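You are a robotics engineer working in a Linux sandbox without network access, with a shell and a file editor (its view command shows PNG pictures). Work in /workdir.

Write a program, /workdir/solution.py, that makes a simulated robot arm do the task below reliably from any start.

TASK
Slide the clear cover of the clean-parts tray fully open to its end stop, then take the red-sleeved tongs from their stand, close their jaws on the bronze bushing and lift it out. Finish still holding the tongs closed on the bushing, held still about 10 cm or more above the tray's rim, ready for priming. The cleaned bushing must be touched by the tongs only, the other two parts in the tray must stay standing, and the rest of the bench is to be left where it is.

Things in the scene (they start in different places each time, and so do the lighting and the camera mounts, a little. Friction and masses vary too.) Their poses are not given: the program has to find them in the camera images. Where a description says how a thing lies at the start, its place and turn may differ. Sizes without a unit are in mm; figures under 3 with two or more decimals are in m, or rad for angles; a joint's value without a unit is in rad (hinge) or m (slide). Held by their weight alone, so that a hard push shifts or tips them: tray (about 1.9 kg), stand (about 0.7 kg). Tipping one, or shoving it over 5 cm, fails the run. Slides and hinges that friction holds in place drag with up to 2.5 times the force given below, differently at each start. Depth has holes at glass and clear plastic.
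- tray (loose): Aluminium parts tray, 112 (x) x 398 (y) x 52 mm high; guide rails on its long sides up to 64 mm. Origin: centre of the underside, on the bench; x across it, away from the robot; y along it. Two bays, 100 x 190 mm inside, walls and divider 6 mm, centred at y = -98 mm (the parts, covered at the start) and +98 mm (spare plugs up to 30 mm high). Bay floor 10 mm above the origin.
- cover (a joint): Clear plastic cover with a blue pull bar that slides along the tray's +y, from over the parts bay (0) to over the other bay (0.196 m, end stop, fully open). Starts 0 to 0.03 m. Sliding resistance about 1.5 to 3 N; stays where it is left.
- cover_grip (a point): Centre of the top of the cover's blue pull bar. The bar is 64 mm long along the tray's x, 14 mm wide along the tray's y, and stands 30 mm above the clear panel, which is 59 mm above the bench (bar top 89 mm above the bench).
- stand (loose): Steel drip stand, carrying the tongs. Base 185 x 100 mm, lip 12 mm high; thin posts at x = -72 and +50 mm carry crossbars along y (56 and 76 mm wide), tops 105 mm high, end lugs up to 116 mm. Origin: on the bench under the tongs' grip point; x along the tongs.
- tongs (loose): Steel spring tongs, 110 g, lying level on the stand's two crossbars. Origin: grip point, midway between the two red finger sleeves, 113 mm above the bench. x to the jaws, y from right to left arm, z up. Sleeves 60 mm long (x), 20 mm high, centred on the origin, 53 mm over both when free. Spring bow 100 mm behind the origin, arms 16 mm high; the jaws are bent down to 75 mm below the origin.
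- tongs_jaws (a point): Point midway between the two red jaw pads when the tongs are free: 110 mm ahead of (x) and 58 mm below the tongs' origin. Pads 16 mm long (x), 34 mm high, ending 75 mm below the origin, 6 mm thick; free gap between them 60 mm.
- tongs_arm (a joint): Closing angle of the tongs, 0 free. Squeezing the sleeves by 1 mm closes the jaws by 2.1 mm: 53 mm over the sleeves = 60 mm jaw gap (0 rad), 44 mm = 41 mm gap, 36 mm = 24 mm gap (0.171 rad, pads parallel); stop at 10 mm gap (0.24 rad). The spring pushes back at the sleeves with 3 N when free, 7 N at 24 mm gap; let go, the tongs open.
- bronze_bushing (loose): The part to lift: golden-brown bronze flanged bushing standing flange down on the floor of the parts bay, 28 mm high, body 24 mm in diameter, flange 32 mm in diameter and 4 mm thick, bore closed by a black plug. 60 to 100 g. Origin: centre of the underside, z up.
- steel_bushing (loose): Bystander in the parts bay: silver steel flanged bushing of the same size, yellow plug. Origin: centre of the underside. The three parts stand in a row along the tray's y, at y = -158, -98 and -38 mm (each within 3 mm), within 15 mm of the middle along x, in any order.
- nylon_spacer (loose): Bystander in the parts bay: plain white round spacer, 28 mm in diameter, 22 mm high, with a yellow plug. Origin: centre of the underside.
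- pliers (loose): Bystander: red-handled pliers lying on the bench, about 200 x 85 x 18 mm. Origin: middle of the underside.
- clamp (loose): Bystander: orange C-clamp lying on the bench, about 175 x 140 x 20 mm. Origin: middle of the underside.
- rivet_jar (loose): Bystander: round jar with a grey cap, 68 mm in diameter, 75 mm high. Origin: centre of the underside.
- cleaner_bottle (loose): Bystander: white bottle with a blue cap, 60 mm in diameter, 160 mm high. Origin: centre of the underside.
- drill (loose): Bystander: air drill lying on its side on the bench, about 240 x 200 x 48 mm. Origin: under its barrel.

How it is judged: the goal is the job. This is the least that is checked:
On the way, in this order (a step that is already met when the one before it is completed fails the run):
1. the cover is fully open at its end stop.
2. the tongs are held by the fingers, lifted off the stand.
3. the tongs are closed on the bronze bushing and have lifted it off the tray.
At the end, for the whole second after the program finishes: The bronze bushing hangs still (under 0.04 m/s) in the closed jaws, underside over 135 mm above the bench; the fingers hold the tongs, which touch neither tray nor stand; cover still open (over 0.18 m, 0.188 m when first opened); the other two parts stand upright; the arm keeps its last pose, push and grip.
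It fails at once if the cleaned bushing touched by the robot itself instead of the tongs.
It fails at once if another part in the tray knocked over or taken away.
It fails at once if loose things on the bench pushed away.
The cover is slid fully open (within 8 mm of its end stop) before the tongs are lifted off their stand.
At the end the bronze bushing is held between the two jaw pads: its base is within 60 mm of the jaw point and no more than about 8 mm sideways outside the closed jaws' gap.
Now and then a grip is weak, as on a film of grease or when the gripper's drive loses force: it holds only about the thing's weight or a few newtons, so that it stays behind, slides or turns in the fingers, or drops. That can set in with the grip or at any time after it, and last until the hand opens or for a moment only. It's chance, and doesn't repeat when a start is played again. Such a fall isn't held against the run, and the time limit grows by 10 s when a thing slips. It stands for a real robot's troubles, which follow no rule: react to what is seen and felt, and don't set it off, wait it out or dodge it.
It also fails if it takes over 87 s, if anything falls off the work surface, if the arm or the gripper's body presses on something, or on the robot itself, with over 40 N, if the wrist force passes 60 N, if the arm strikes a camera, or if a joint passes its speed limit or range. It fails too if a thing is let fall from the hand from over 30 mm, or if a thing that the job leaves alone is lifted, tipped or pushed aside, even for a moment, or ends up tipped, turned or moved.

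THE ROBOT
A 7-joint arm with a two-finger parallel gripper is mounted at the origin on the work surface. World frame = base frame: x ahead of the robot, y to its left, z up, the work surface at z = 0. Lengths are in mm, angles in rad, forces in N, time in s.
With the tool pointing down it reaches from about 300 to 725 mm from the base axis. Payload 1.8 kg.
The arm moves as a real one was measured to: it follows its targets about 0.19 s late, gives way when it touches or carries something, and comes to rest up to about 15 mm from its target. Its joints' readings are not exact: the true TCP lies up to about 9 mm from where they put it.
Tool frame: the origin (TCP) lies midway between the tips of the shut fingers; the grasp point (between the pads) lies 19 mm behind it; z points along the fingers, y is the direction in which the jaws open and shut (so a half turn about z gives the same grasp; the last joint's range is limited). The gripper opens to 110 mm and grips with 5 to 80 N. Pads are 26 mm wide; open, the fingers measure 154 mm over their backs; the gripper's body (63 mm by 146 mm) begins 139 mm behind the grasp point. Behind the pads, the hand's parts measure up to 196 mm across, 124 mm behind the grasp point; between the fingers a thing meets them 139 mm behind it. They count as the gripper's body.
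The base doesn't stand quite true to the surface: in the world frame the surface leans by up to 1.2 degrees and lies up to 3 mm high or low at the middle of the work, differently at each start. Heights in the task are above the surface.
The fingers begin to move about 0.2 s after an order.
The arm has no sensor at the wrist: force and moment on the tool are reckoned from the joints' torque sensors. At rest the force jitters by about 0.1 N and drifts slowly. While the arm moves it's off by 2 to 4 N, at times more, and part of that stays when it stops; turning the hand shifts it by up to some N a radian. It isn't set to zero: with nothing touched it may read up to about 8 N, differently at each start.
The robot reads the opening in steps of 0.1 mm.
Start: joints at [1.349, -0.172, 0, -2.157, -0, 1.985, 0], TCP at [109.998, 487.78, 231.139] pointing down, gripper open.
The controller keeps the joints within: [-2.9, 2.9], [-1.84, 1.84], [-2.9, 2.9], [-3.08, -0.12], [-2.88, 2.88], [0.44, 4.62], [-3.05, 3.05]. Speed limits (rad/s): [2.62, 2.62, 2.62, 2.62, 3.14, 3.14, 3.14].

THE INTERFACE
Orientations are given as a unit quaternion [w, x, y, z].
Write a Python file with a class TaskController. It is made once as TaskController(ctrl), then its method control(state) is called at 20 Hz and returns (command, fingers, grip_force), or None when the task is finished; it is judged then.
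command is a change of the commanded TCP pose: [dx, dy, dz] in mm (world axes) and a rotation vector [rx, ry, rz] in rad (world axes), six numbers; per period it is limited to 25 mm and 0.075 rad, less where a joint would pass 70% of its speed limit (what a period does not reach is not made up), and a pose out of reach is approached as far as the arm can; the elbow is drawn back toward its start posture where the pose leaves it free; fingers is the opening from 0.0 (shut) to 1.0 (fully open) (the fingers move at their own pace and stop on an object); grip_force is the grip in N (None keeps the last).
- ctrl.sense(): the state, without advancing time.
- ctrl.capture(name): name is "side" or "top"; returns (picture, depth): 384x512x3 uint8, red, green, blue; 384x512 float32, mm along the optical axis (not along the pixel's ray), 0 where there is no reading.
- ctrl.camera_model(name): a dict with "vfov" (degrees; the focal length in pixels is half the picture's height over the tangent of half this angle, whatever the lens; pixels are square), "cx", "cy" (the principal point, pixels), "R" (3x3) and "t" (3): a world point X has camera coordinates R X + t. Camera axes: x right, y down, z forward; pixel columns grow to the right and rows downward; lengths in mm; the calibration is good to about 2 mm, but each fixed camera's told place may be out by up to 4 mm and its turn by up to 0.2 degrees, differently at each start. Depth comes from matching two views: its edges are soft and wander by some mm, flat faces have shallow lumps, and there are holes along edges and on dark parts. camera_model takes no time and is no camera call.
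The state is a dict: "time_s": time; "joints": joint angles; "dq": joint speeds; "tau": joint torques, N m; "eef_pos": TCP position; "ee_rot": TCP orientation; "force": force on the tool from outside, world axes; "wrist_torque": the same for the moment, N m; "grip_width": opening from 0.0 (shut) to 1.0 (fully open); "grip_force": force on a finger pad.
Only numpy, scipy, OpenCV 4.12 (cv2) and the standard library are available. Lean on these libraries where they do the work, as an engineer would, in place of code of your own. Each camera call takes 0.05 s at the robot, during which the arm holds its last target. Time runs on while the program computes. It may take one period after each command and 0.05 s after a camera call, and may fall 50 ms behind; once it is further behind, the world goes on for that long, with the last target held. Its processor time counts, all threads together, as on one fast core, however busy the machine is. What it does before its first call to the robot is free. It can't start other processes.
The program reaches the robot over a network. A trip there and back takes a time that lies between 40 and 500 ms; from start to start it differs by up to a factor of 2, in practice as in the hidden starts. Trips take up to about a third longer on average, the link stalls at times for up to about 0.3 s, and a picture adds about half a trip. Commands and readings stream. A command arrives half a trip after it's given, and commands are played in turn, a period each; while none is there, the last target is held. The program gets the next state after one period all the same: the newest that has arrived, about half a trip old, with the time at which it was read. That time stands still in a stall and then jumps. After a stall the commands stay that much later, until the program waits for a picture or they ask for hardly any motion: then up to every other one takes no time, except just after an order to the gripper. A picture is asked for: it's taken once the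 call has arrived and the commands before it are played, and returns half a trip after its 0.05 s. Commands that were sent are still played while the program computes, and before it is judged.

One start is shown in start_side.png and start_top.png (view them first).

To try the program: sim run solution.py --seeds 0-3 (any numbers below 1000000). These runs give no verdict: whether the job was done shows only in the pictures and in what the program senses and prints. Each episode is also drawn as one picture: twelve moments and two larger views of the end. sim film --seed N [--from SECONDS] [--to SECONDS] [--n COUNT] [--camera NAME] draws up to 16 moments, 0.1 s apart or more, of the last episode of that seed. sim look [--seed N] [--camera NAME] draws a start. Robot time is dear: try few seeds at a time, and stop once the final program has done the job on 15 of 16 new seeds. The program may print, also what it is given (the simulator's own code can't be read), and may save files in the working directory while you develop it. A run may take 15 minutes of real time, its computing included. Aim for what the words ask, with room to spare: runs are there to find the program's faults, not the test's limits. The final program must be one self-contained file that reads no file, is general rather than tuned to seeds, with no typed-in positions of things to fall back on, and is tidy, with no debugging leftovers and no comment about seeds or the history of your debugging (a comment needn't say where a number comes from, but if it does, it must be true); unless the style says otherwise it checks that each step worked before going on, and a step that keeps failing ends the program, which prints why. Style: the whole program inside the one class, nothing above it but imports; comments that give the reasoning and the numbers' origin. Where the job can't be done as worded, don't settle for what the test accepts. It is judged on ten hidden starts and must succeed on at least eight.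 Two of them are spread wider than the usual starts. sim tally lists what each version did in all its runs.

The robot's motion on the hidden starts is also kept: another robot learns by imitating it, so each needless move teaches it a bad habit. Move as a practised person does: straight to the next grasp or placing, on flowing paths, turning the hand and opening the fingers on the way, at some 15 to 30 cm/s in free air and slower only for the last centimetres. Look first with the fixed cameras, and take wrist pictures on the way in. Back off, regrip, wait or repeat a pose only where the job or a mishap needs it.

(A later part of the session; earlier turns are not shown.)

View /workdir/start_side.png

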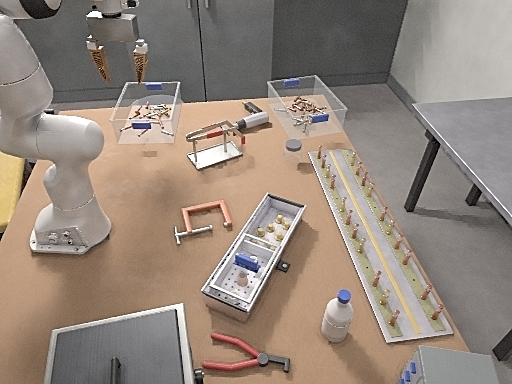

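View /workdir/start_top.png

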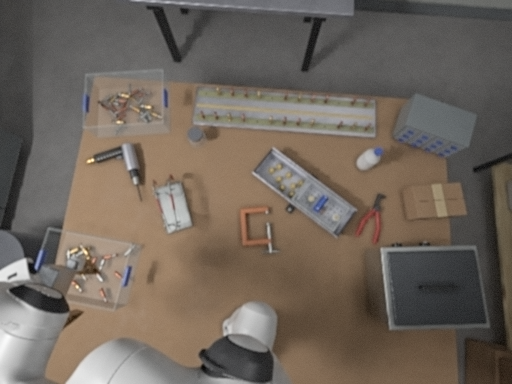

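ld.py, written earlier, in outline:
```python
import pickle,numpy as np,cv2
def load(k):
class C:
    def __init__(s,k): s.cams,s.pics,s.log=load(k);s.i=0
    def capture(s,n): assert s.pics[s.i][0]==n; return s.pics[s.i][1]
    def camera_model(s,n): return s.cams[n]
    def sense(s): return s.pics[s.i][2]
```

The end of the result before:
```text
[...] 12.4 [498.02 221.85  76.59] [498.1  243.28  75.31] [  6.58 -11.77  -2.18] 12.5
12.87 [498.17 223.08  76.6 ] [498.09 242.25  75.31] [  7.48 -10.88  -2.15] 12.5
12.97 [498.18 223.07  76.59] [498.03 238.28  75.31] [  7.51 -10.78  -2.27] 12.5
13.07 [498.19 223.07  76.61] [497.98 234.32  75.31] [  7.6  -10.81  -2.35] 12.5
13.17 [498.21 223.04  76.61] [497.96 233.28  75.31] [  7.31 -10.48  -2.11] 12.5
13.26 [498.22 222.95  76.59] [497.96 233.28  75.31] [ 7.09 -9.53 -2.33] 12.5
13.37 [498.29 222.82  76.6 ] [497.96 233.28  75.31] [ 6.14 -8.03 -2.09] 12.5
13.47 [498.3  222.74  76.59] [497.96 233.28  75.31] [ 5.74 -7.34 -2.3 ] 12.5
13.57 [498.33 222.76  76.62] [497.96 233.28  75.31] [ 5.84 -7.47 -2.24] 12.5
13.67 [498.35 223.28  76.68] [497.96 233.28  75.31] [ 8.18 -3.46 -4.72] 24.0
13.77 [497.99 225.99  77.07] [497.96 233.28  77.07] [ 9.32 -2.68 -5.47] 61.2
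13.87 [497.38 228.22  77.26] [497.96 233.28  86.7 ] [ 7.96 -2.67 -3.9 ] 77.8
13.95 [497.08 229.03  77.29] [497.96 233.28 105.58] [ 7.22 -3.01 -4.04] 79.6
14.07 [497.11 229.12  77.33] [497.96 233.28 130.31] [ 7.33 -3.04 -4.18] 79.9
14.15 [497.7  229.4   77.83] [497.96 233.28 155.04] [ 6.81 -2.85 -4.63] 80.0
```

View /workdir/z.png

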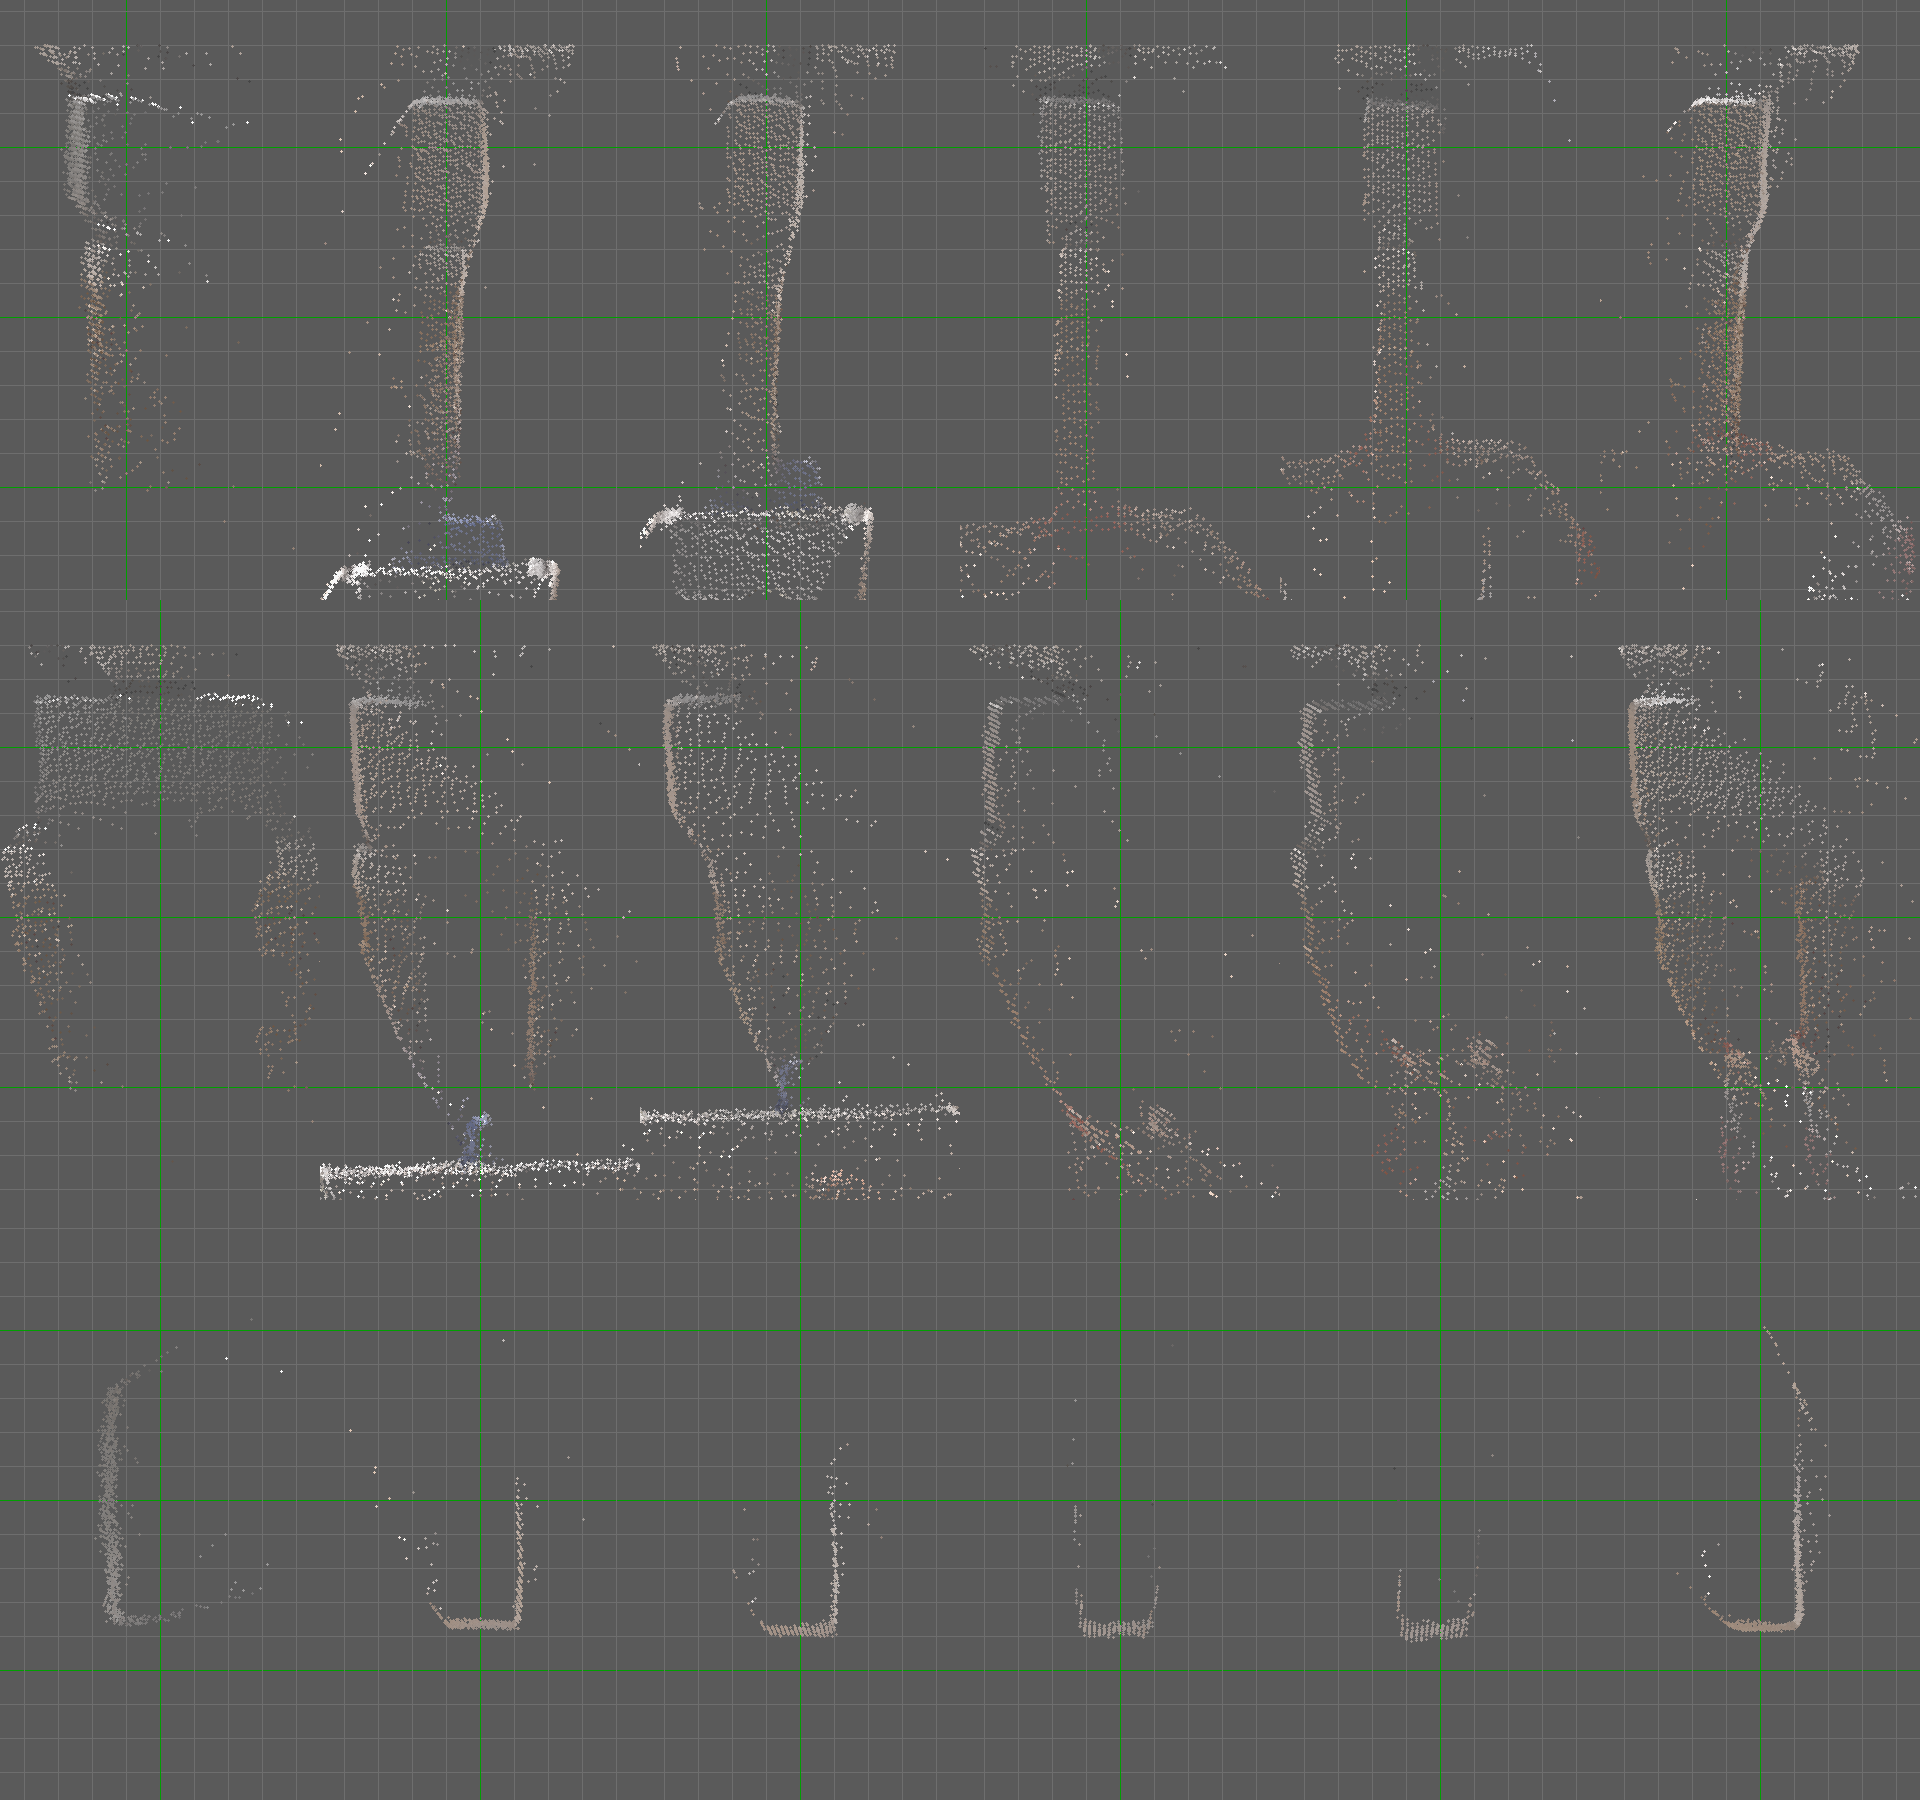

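```bash
cd /workdir; cat > solution.py <<'E'
import itertools
from collections import deque

import cv2
import numpy as np
from scipy.ndimage import map_coordinates
from scipy.optimize import least_squares
from scipy.spatial.transform import Rotation as Rot


class TaskController:
    DT = 0.05
    UP = np.array([0.0, 0.0, 1.0])
    FLIP = np.diag([1.0, -1.0, -1.0])
    CORNERS = np.array(list(itertools.product((-1.0, 1.0), repeat=3)))
    TRAY = np.array([[53, 0, 32, 6, 398, 64], [-53, 0, 32, 6, 398, 64],
                     [0, 196, 26, 112, 6, 52], [0, -196, 26, 112, 6, 52]], float)
    BODY = np.array([[0, 0, 194, 50, 146, 72]], float)
    GRASP = np.array([0.0, 0.0, 20.0])
    PAD_TIP = np.array([110.0, 0.0, -75.0])
    CARRY_WIDTH = 46.0

    def __init__(self, ctrl):
        self.ctrl = ctrl
        self.cams = {}
        self.state = ctrl.sense()
        self.history = deque(maxlen=40)
        self.offset = np.zeros(3)
        self.trim = np.zeros(3)
        self.width, self.grip = 110.0, 15.0
        self.steps = self.job()

    def control(self, state):
        self.state = state
        if not self.history or state["time_s"] > self.history[-1]["time_s"]:
            self.history.append(state)
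        try:
            return next(self.steps, None)
        except RuntimeError as reason:
            print("Stopped:", reason)
            return None

    def note(self, *a):
        with np.printoptions(precision=2, suppress=True):
            print("%.1f" % self.state["time_s"], *a)

    # ------------------------------------------------------------------ the job

    def job(self):
        self.survey()
        for _ in range(3):
            yield from self.slide_cover()
            view = yield from self.reach_tongs()
            if self.cover_is_open(view):
                break
        else:
            raise RuntimeError("the cover does not open fully")
        self.find_bushing(view)
        yield from self.take_tongs()
        yield from self.pick_bushing()

    def survey(self):
        side, top = self.look("side"), self.look("top")
        self.tilt, self.origin = side["tilt"], side["origin"]
        self.ref, self.ref_R = self.hand()
        self.cmd, self.cmd_R = self.ref.copy(), self.ref_R.copy()
        self.measure_hand(side)
        pose, bar = self.find_tray(top)
        trays = [self.fit_tray(v, pose) for v in (side, top)]
        self.tray = np.r_[trays[0][:2], (trays[0][2] + trays[1][2]) / 2]
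        bars = [self.fit_bar(v, bar, self.tray[2])[0] for v in (side, top)]
        along = self.rz(self.tray[2])[:2, 1]
        self.bar_y = np.mean([(b - t[:2]) @ along for b, t in zip(bars, trays)])
        self.bar_bias = self.bar_y - (bars[0] - self.tray[:2]) @ along
        self.tongs, self.tongs_R = self.find_tongs(side, top)
        self.note("tray", self.tray, self.bar_y, self.bar_bias, "tongs", self.tongs, self.tongs_R[1, 0])

    def on_tray(self, x, y, z):
        return np.array([self.tray[0], self.tray[1], 0.0]) + self.rz(self.tray[2]) @ [x, y, z]

    def slide_cover(self):
        R = self.rz(self.tray[2])
        along = R[:, 1]
        bar = self.on_tray(0, self.bar_y, 74)
        self.width, self.grip = 60.0, 15.0
        yield from self.move(self.arch(bar, 185), R)
        yield from self.settle((8, 8, 4))
        yield from self.close_to(20.0, 150.0)
        self.width = 0.0
        yield from self.hold(3)
        self.measure_hand(self.look("side"))
        yield from self.hold(1)
        self.note("bar", self.opening(), self.hand()[0] - bar)
        stop = self.on_tray(0, 98, 74)
        speed, sent = 0.0, deque(maxlen=8)
        for _ in range(160):
            left = (stop - self.hand()[0]) @ along
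            if left < -6 or (left < 8 and self.speed(0.2) < 2.5):
                break
            if (self.ref - self.hand()[0]) @ along - sum(sent) > 45:
                break
            speed = min(np.clip(3.0 * (left - sum(sent)), 18, 170), speed + 30)
            sent.append(speed * self.DT)
            self.ref = self.ref + along * sent[-1]
            yield self.command()
        lead = (self.ref - self.hand()[0]) @ along
        self.note("stop", left, lead)
        self.width = 60.0
        for _ in range(4):
            self.ref = self.ref - along * lead / 4
            yield self.command()

    def cover_is_open(self, view):
        self.tray[:2] = self.fit_tray(view, self.tray)[:2]
        bar, match = self.fit_bar(view, self.on_tray(0, 95, 0)[:2], self.tray[2])
        self.bar_y = (bar - self.tray[:2]) @ self.rz(self.tray[2])[:2, 1] + self.bar_bias
        self.note("cover", self.bar_y, match, self.tray)
        return self.bar_y > 93

    def reach_tongs(self):
        goal = self.tongs - self.tongs_R @ self.GRASP
        self.width = 85.0
        yield from self.move(self.arch(goal, 175), self.tongs_R)
        yield from self.hold(5)
        view = self.look("side")
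        self.measure_hand(view)
        return view

    def take_tongs(self):
        goal = self.tongs - self.tongs_R @ self.GRASP
        self.note("tongs err", (self.hand()[0] - goal) @ self.tongs_R)
        yield from self.correct(goal, (5, 2.5, 4))
        self.grip = 40.0
        self.width = 60.0
        yield from self.hold(2)
        yield from self.close_to(self.CARRY_WIDTH, 45.0)
        yield from self.hold(8)
        p, R = self.hand()
        self.held = np.r_[(self.tongs - p) @ R, 0.0]
        self.held[1] = 0
        self.note("held", self.held, (self.tongs - p) @ R, self.opening(), self.state["grip_force"])

    def in_hand(self, held):
        return held[:3], Rot.from_rotvec([0, held[3], 0]).as_matrix()

    def jaws_at(self, target):
        origin, turn = self.in_hand(self.held)
        R = self.rz(self.tray[2]) @ turn.T
        tip = origin + turn @ self.PAD_TIP
        return target - R @ tip, R, tip

    def pick_bushing(self):
        goal, R, tip = self.jaws_at(self.bushing + self.UP * 68)
        yield from self.move(self.arch(goal, 205), R, point=tip)
        yield from self.hold(5)
        view = self.look("side")
        self.measure_hand(view)
        self.measure_held(view)
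        goal, R, tip = self.jaws_at(self.bushing + self.UP * 8)
        yield from self.move([goal + self.UP * 40, goal], R, point=tip, speed=90)
        yield from self.settle((2.5, 4, 3), tip)
        p, Rh = self.hand()
        self.note("jaws", (p + Rh @ tip - self.bushing) @ R)
        self.look("side")
        self.grip = 45.0
        yield from self.close_to(34.0, 22.0)
        self.width = 0.0
        yield from self.hold(10)
        self.note("closed", self.opening(), self.state["grip_force"])
        yield from self.move([self.ref + self.UP * 170], R, speed=180, servo=False)
        yield from self.hold(8)
        self.look("side")
        self.note("end", self.opening(), self.state["grip_force"])

    # ------------------------------------------------------------------ motion

    @staticmethod
    def rz(yaw):
        c, s = np.cos(yaw), np.sin(yaw)
        return np.array([[c, -s, 0], [s, c, 0], [0, 0, 1.0]])

    def hand(self):
        R = Rot.from_quat(self.state["ee_rot"], scalar_first=True).as_matrix()
        return (self.state["eef_pos"] - self.origin) @ self.tilt + self.offset, self.tilt.T @ R @ self.FLIP

    def opening(self):
        return 110.0 * self.state["grip_width"]

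    def speed(self, window):
        now = self.history[-1]
        for old in reversed(self.history):
            if now["time_s"] - old["time_s"] >= window - 0.01:
                return np.linalg.norm(now["eef_pos"] - old["eef_pos"]) / (now["time_s"] - old["time_s"])
        return 0.0

    def command(self):
        target = self.ref - self.offset + self.trim
        step = target - self.cmd
        step = step / max(1.0, np.linalg.norm(step) / 20)
        turn = Rot.from_matrix(self.ref_R @ self.cmd_R.T).as_rotvec()
        turn = turn / max(1.0, np.linalg.norm(turn) / 0.06)
        self.cmd, self.cmd_R = self.cmd + step, Rot.from_rotvec(turn).as_matrix() @ self.cmd_R
        return np.r_[self.tilt @ step, self.tilt @ turn], self.width / 110.0, self.grip

    def hold(self, periods):
        for _ in range(periods):
            yield self.command()

    def close_to(self, width, rate):
        while self.width > width:
            self.width = max(width, self.width - rate * self.DT)
            yield self.command()

    def arch(self, goal, height):
        start = self.ref
        via = [np.r_[goal[:2], max(height, goal[2] + 30)], goal]
        if start[2] < height - 10:
            via.insert(0, np.r_[start[:2], height])
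        return via

    def plan(self, via, speed, landing):
        pts = [self.ref] + list(via)
        path = [pts[0][None]]
        u = np.linspace(0, 1, 25)[:, None]
        for a, b, c in zip(pts, pts[1:], pts[2:]):
            ends = []
            for other in (a, c):
                length = np.linalg.norm(other - b) + 1e-9
                steep = abs(other[2] - b[2]) > 0.7 * length
                cut = min(0.62 * length, 70) if steep else min(0.38 * length, 110)
                ends.append(b + (other - b) * cut / length)
            path.append((1 - u) ** 2 * ends[0] + 2 * u * (1 - u) * b + u ** 2 * ends[1])
        path = np.vstack(path + [pts[-1][None]])
        arc = np.r_[0, np.cumsum(np.linalg.norm(np.diff(path, axis=0), axis=1) + 1e-9)]
        s = np.linspace(0, arc[-1], int(arc[-1] / 2) + 4)
        path = np.stack([np.interp(s, arc, path[:, k]) for k in range(3)], 1)
        ds, accel = s[1], 700.0
        bend = np.linalg.norm(np.gradient(np.gradient(path, ds, axis=0), ds, axis=0), axis=1)
        v = np.minimum(speed, np.sqrt(accel / (bend + 1e-9)))
        v[s > s[-1] - 20] = np.minimum(v[s > s[-1] - 20], landing)
        v[0] = v[-1] = 0
        for order in (range(1, len(s)), range(len(s) - 2, -1, -1)):
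            for i in order:
                v[i] = min(v[i], np.sqrt(v[i - order.step] ** 2 + 2 * accel * ds))
        t = np.r_[0, np.cumsum(2 * ds / (v[1:] + v[:-1]))]
        at = np.interp(np.arange(1, int(t[-1] / self.DT) + 2) * self.DT, t, s)
        return np.stack([np.interp(at, s, path[:, k]) for k in range(3)], 1), at / s[-1]

    def error(self, ref, point):
        p, R = self.hand()
        return ref + self.ref_R @ point - p - R @ point

    def move(self, via, R, point=np.zeros(3), speed=280.0, landing=70.0, servo=True):
        path, progress = self.plan(via, speed, landing)
        R0, self.goal = self.ref_R, via[-1]
        turn = Rot.from_matrix(R @ R0.T).as_rotvec()
        for p, share in zip(path, progress):
            u = np.clip((share - 0.1) / 0.7, 0, 1)
            self.ref, self.ref_R = p, Rot.from_rotvec(turn * u * u * (3 - 2 * u)).as_matrix() @ R0
            if servo:
                here = self.hand()[0]
                nearest = path[np.linalg.norm(path - here, axis=1).argmin()]
                if np.linalg.norm(nearest[:2] - path[-1, :2]) < 1.0:
                    self.adjust(self.error(nearest, point) * [1, 1, 0])
            yield self.command()

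    def adjust(self, error):
        self.trim = np.clip(self.trim + 2.0 * self.DT * np.clip(error, -8, 8), -25, 25)

    def settle(self, tolerance, point=np.zeros(3)):
        for n in range(60):
            error = self.error(self.ref, point)
            inside = np.all(abs(error @ self.ref_R) < tolerance)
            slow = self.speed(0.1) < 12
            if inside and (slow or min(tolerance) > 3):
                return True
            if not inside:
                self.adjust(error if slow and n > 5 else error * [1, 1, 0])
            yield self.command()
        return False

    def correct(self, goal, tolerance):
        self.goal = goal
        here = self.hand()[0]
        if np.all(abs((goal - here) @ self.ref_R) < tolerance):
            return
        self.trim = self.trim + self.ref - here
        self.ref = here
        yield from self.move([goal], self.ref_R, servo=False)
        yield from self.hold(4)
        yield from self.settle(tolerance)

    # ------------------------------------------------------------------ cameras

    def set_up_camera(self, name, rgb, depth):
        m = self.ctrl.camera_model(name)
        R, t = np.array(m["R"], float), np.array(m["t"], float)
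        f = depth.shape[0] / 2 / np.tan(np.radians(m["vfov"]) / 2)
        v, u = np.indices(depth.shape)
        rays = np.stack([(u - m["cx"]) / f, (v - m["cy"]) / f, np.ones(u.shape)], -1)
        pts = (rays[::3, ::3] * depth[::3, ::3, None] - t) @ R
        reach = np.hypot(pts[..., 0], pts[..., 1])
        ok = (depth[::3, ::3] > 0) & (reach < 750) & (pts[..., 0] > 200) & (abs(pts[..., 2]) < 25)
        pts, colours = pts[ok], rgb[::3, ::3][ok]
        A = np.c_[pts[:, :2], np.ones(len(pts))]
        flat = np.ones(len(pts), bool)
        for tolerance in (10, 6, 4, 4, 4):
            plane = np.linalg.lstsq(A[flat], pts[flat, 2], rcond=None)[0]
            flat = abs(pts[:, 2] - A @ plane) < tolerance
        tilt = Rot.from_rotvec([plane[1], -plane[0], 0]).as_matrix()
        origin = np.array([0, 0, plane[2]])
        r, g, b = np.median(colours[flat], axis=0)
        R, t = R @ tilt, R @ origin + t
        self.cams[name] = dict(R=R, t=t, f=f, c=np.array([m["cx"], m["cy"]]), eye=-R.T @ t,
                               rays=(rays @ R).astype(np.float32), tilt=tilt, origin=origin,
                               tan=float((r - g) / max(g - b, 10.0)))

    def look(self, name):
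        rgb, depth = self.ctrl.capture(name)
        self.state = self.ctrl.sense()
        if name not in self.cams:
            self.set_up_camera(name, rgb, depth)
        cam = self.cams[name]
        pts = cam["rays"] * depth[..., None] + cam["eye"].astype(np.float32)
        r, g, b = cv2.split(rgb.astype(np.float32))
        red = np.clip((r - g - cam["tan"] * np.maximum(g - b, 0) - 4) / (0.3 * r + 20), 0, 1)
        return dict(cam, rgb=rgb, pts=pts, seen=depth > 0, red=red, r=r, warm=np.maximum(r - g, 0),
                    blue=np.maximum(b - np.maximum(r, g), 0))

    @staticmethod
    def project(view, pts):
        q = pts @ view["R"].T + view["t"]
        return q[..., :2] / q[..., 2:] * view["f"] + view["c"]

    def sample(self, view, image, pts):
        uv = self.project(view, pts)
        return map_coordinates(image, [uv[..., 1], uv[..., 0]], order=1)

    def box(self, centre, size):
        return np.array(centre, float) + self.CORNERS * size / 2

    @staticmethod
    def box_distance(pts, boxes):
        q = abs(pts[:, None] - boxes[:, :3]) - boxes[:, 3:] / 2
        return (np.linalg.norm(np.maximum(q, 0), axis=2) + np.minimum(q.max(2), 0)).min(1)

    def fit_outline(self, view, image, shapes, start, steps, blurs=(2.0, 0.7)):
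        p, steps = np.array(start, float), np.array(steps, float)
        uv = np.vstack([self.project(view, s) for s, ink in shapes(p) if ink])
        size = np.array(image.shape[::-1])
        lo = np.clip(np.floor(uv.min(0)).astype(int) - 8, 0, size - 8)
        hi = np.clip(np.ceil(uv.max(0)).astype(int) + 9, lo + 8, size)
        patch = image[lo[1]:hi[1], lo[0]:hi[0]]

        def draw(p, blur):
            canvas = np.zeros((patch.shape[0] * 4, patch.shape[1] * 4), np.uint8)
            for s, ink in shapes(p):
                fine = ((self.project(view, s) - lo + 0.5) * 4 - 0.5) * 16
                cv2.fillConvexPoly(canvas, cv2.convexHull(fine.round().astype(np.int32)), 255 * ink, cv2.LINE_8, 4)
            small = cv2.resize(canvas, patch.shape[::-1], interpolation=cv2.INTER_AREA)
            return cv2.GaussianBlur(small.astype(np.float32), (0, 0), np.hypot(blur, 0.8))

        def unit(picture):
            return picture.ravel() / (np.linalg.norm(picture) + 1e-6)

        for blur in blurs:
            target = unit(cv2.GaussianBlur(patch, (0, 0), blur))
            base = p

            def error(d):
                return unit(draw(base + d * steps, blur)) - target

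            def slope(d):
                return np.stack([error(d + e) - error(d - e) for e in np.eye(len(d))], 1) / 2

            fit = least_squares(error, np.zeros(len(p)), slope, x_scale=4.0, max_nfev=6, ftol=2e-3)
            p = base + fit.x * steps
        self.dbg = (lo, patch, draw(p, 0.1))
        return p, 1 - fit.cost

    def measure_hand(self, view):
        p, R = self.hand()
        pts = view["pts"][view["seen"] & (view["pts"][..., 2] > p[2] + 100)]
        pts = (pts - p) @ R
        shift = np.zeros(3)
        for margin in (16, 6):
            near = pts[(abs(self.box_distance(pts - shift, self.BODY)) < margin)
                       & (pts[:, 2] - shift[2] > 168)
                       & ((pts[:, 2] - shift[2] < 220) | (np.hypot(*(pts - shift)[:, :2].T) > 45))]
            if len(near) < 100:
                return
            near = near[::1 + len(near) // 700]
            shift = least_squares(lambda d: np.r_[self.box_distance(near - d, self.BODY), 0.5 * d], shift,
                                  loss="soft_l1", f_scale=1.5, x_scale=5.0, diff_step=None, ftol=1e-3, max_nfev=12).x
        self.offset = self.offset + R @ shift
        self.ref = self.ref + R @ shift
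        self.note("offset", self.offset, len(near))

    def find_tray(self, top):
        z = top["pts"][..., 2]
        mask = (top["blue"] > 15) & top["seen"] & (z > 65) & (z < 100)
        _, labels, stats, _ = cv2.connectedComponentsWithStats(mask.astype(np.uint8))
        rim = cv2.GaussianBlur((top["seen"] & (abs(z - 52) < 18)).astype(np.float32), (0, 0), 1.0)
        marks = np.array([[x, y, 58] for x in (-53, 53) for y in range(-190, 191, 20)]
                         + [[x, y, 55] for x in range(-40, 41, 10) for y in (-196, 196)], float)
        best, found = 0.55, None
        for k in np.flatnonzero(stats[:, cv2.CC_STAT_AREA] > 25)[1:]:
            bar = top["pts"][labels == k].mean(0) * [1, 1, 0]
            for yaw in np.radians(np.arange(-90, 90, 2)):
                R = self.rz(yaw)
                origins = bar - np.arange(-105, 106, 5.0)[:, None] * R[:, 1]
                score = self.sample(top, rim, origins[:, None] + marks @ R.T).mean(1)
                if score.max() > best:
                    best, found = score.max(), (np.r_[origins[score.argmax(), :2], yaw], bar[:2])
        if found is None:
            raise RuntimeError("the tray is not in view")
        return found

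    def fit_tray(self, view, pose):
        pts = view["pts"][view["seen"] & (abs(view["pts"][..., 2] - 52) < 16)]

        def local(pts, pose):
            return (pts - [pose[0], pose[1], 0]) @ self.rz(pose[2])

        for _ in range(2):
            x, y, _ = abs(local(pts, pose)).T
            near = pts[(x < 72) & (y < 215) & ((y > 185) | (x > 40))]
            near = near[::1 + len(near) // 800]
            pose = least_squares(lambda p: self.box_distance(local(near, p), self.TRAY), pose, loss="soft_l1",
                                 f_scale=3.0, x_scale=(1, 1, 0.005), ftol=1e-3, max_nfev=10).x
        return pose

    def fit_bar(self, view, xy, yaw):
        bar = self.box((0, 0, 74), (64, 14, 30)) @ self.rz(yaw).T
        return self.fit_outline(view, view["blue"], lambda p: [(bar + [p[0], p[1], 0], 1)], xy, (1, 1))

    def tongs_parts(self, origin, R, width, side):
        turn = self.rz(side * (width - 36) / 200)
        parts = (self.box((100, 0, 0), (60, 6, 20)), self.box((210, 0, -58), (16, 6, 34)))
        return [((part @ turn.T + [-100, 15 * side, 0]) @ R.T + origin, 1) for part in parts]

    def find_tongs(self, side, top):
        gx, gy = np.mgrid[150:800:4.0, -600:600:4.0]
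        grid = np.stack([gx, gy, np.full(gx.shape, 116.0)], -1).reshape(-1, 3)
        views = [(v, cv2.GaussianBlur(v["red"], (0, 0), 1.0)) for v in (side, top)]
        both = np.minimum(*[self.sample(v, red, grid) for v, red in views])
        seeds = grid[np.argsort(-both)[:150]] - [0, 0, 3]
        marks = np.array([[x, s * y, z] for s in (-1, 1) for x, y, z in
                          ((-22, 22, 5), (0, 24, 5), (22, 26, 5), (110, 33, -50), (110, 33, -66))])
        best = -1
        for yaw in np.radians(np.arange(-180, 180, 5)):
            R = self.rz(yaw)
            origins = np.vstack([seeds + R[:, 1] * 24, seeds - R[:, 1] * 24])
            pts = origins[:, None] + marks @ R.T
            score = sum(np.sqrt(self.sample(v, red, pts)).mean(1) for v, red in views)
            if score.max() > best:
                best, start = score.max(), np.r_[origins[score.argmax(), :2], yaw]

        def shapes(p):
            return [s for k in (-1, 1) for s in self.tongs_parts([p[0], p[1], 113], self.rz(p[2]), 53, k)]

        (a, match), (b, m2) = [self.fit_outline(v, v["red"], shapes, start, (1, 1, 0.012)) for v in (side, top)]
        self.note("find tongs", best, a, match, b, m2)
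        return np.array([a[0], a[1], 113.0]), self.rz((a[2] + b[2]) / 2)

    def measure_held(self, view):
        p, R = self.hand()
        width = self.opening()
        near = np.sign((view["eye"] - p) @ R[:, 1])

        def finger(side):
            pts = np.array([[x, side * (width / 2 + t), z] for x in (-12, 12)
                            for t, z in ((0, 0), (4, 0), (22, 40), (36, 80), (0, 80))])
            return [(pts @ R.T + p, 0)]

        def shapes(q):
            origin, turn = self.in_hand(np.array([q[0], 0, q[1], q[2]]))
            arms = [self.tongs_parts(p + R @ origin, R @ turn, width, k) for k in (-near, near)]
            return arms[0] + arms[1] + finger(near)

        q, match = self.fit_outline(view, view["red"], shapes, self.held[[0, 2, 3]], (1, 1, 0.012))
        self.held = np.array([q[0], 0, q[1], q[2]])
        self.note("in hand", self.held, match)

    def find_bushing(self, view):
        gx, gy = np.mgrid[-36:36.1:1.0, -182:-14:1.0]
        R = self.rz(self.tray[2])
        tops = np.stack([gx, gy, np.full(gx.shape, 38.0)], -1) @ R.T + self.on_tray(0, 0, 0)
        r, warm = (self.sample(view, view[k], tops) for k in ("r", "warm"))
        yy, xx = np.mgrid[-13:14, -13:14]
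        rad = np.hypot(xx, yy)
        disc, ring = [k.astype(np.float32) / k.sum() for k in (rad < 7, (rad > 9) & (rad < 12.5))]
        dark = 1 - cv2.filter2D(r, -1, disc) / (cv2.filter2D(r, -1, ring) + 5)
        score = np.maximum(dark, 0) * cv2.filter2D(warm, -1, ring)
        i = np.unravel_index(score.argmax(), score.shape)
        self.bushing = tops[i] - self.UP * 28
        self.dbg2 = (r, warm, score, i)
        self.note("bushing", gx[i], gy[i], score[i], dark[i])
E
cat > t3.py <<'E'
from ld import *;from solution import *
c=C(0);T=TaskController(c)
ol=T.look
def L(n):
    if c.pics[c.i][0]!=n: c.i+=1
    return ol(n)
T.look=L
T.survey()
for i in (2,3,4,5,7,8,9):
    c.i=i;v=T.look('side');T.measure_hand(v)
    if i==7: T.cover_is_open(v);T.find_bushing(v)
    if i>7: T.held=np.array([0,0,20.,0]);T.measure_held(v)
lo,p,m=T.dbg;h,w=p.shape;I=np.zeros((h,w,3),np.uint8);I[...,2]=p*255;I[...,1]=m*.6
cv2.imwrite('z.png',cv2.resize(np.hstack([I,v['rgb'][lo[1]:lo[1]+h,lo[0]:lo[0]+w,::-1]]),None,fx=8,fy=8,interpolation=0))
E
python3 t3.py
```

View /workdir/z.png

```text
0.6 offset [-3.36 -3.03 -1.87] 436
0.6 find tongs 1.1317706 [539.24 239.07  -0.09] 0.8856753 [546.23 242.07  -0.1 ] 0.90165687
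0.6 tray [ 480.91 -163.49   -0.57] -73.80253317814699 2.5440309107283383 tongs [539.24 239.07 113.  ] -0.09421320648092034
6.2 offset [-1.66  0.64 -3.03] 413
8.7 offset [-2.38  0.03 -2.93] 387
12.8 offset [-5.79 -0.99 -2.11] 621
17.8 offset [-1.15 -2.64 -3.23] 400
19.9 offset [ 0.02 -4.29 -5.64] 329
19.9 cover 98.26373423241216 0.97677875 [ 485.26 -157.05   -0.57]
19.9 bushing 12.0 -97.0 13.537875 0.5553375
22.1 offset [  1.58  -2.31 -13.11] 415
22.1 in hand [-6.53  0.   22.47 -0.  ] 0.82810915
26.5 offset [-2.94 -0.25 -2.91] 490
26.5 in hand [ 3.41  0.   34.89  0.02] 0.8646514
```

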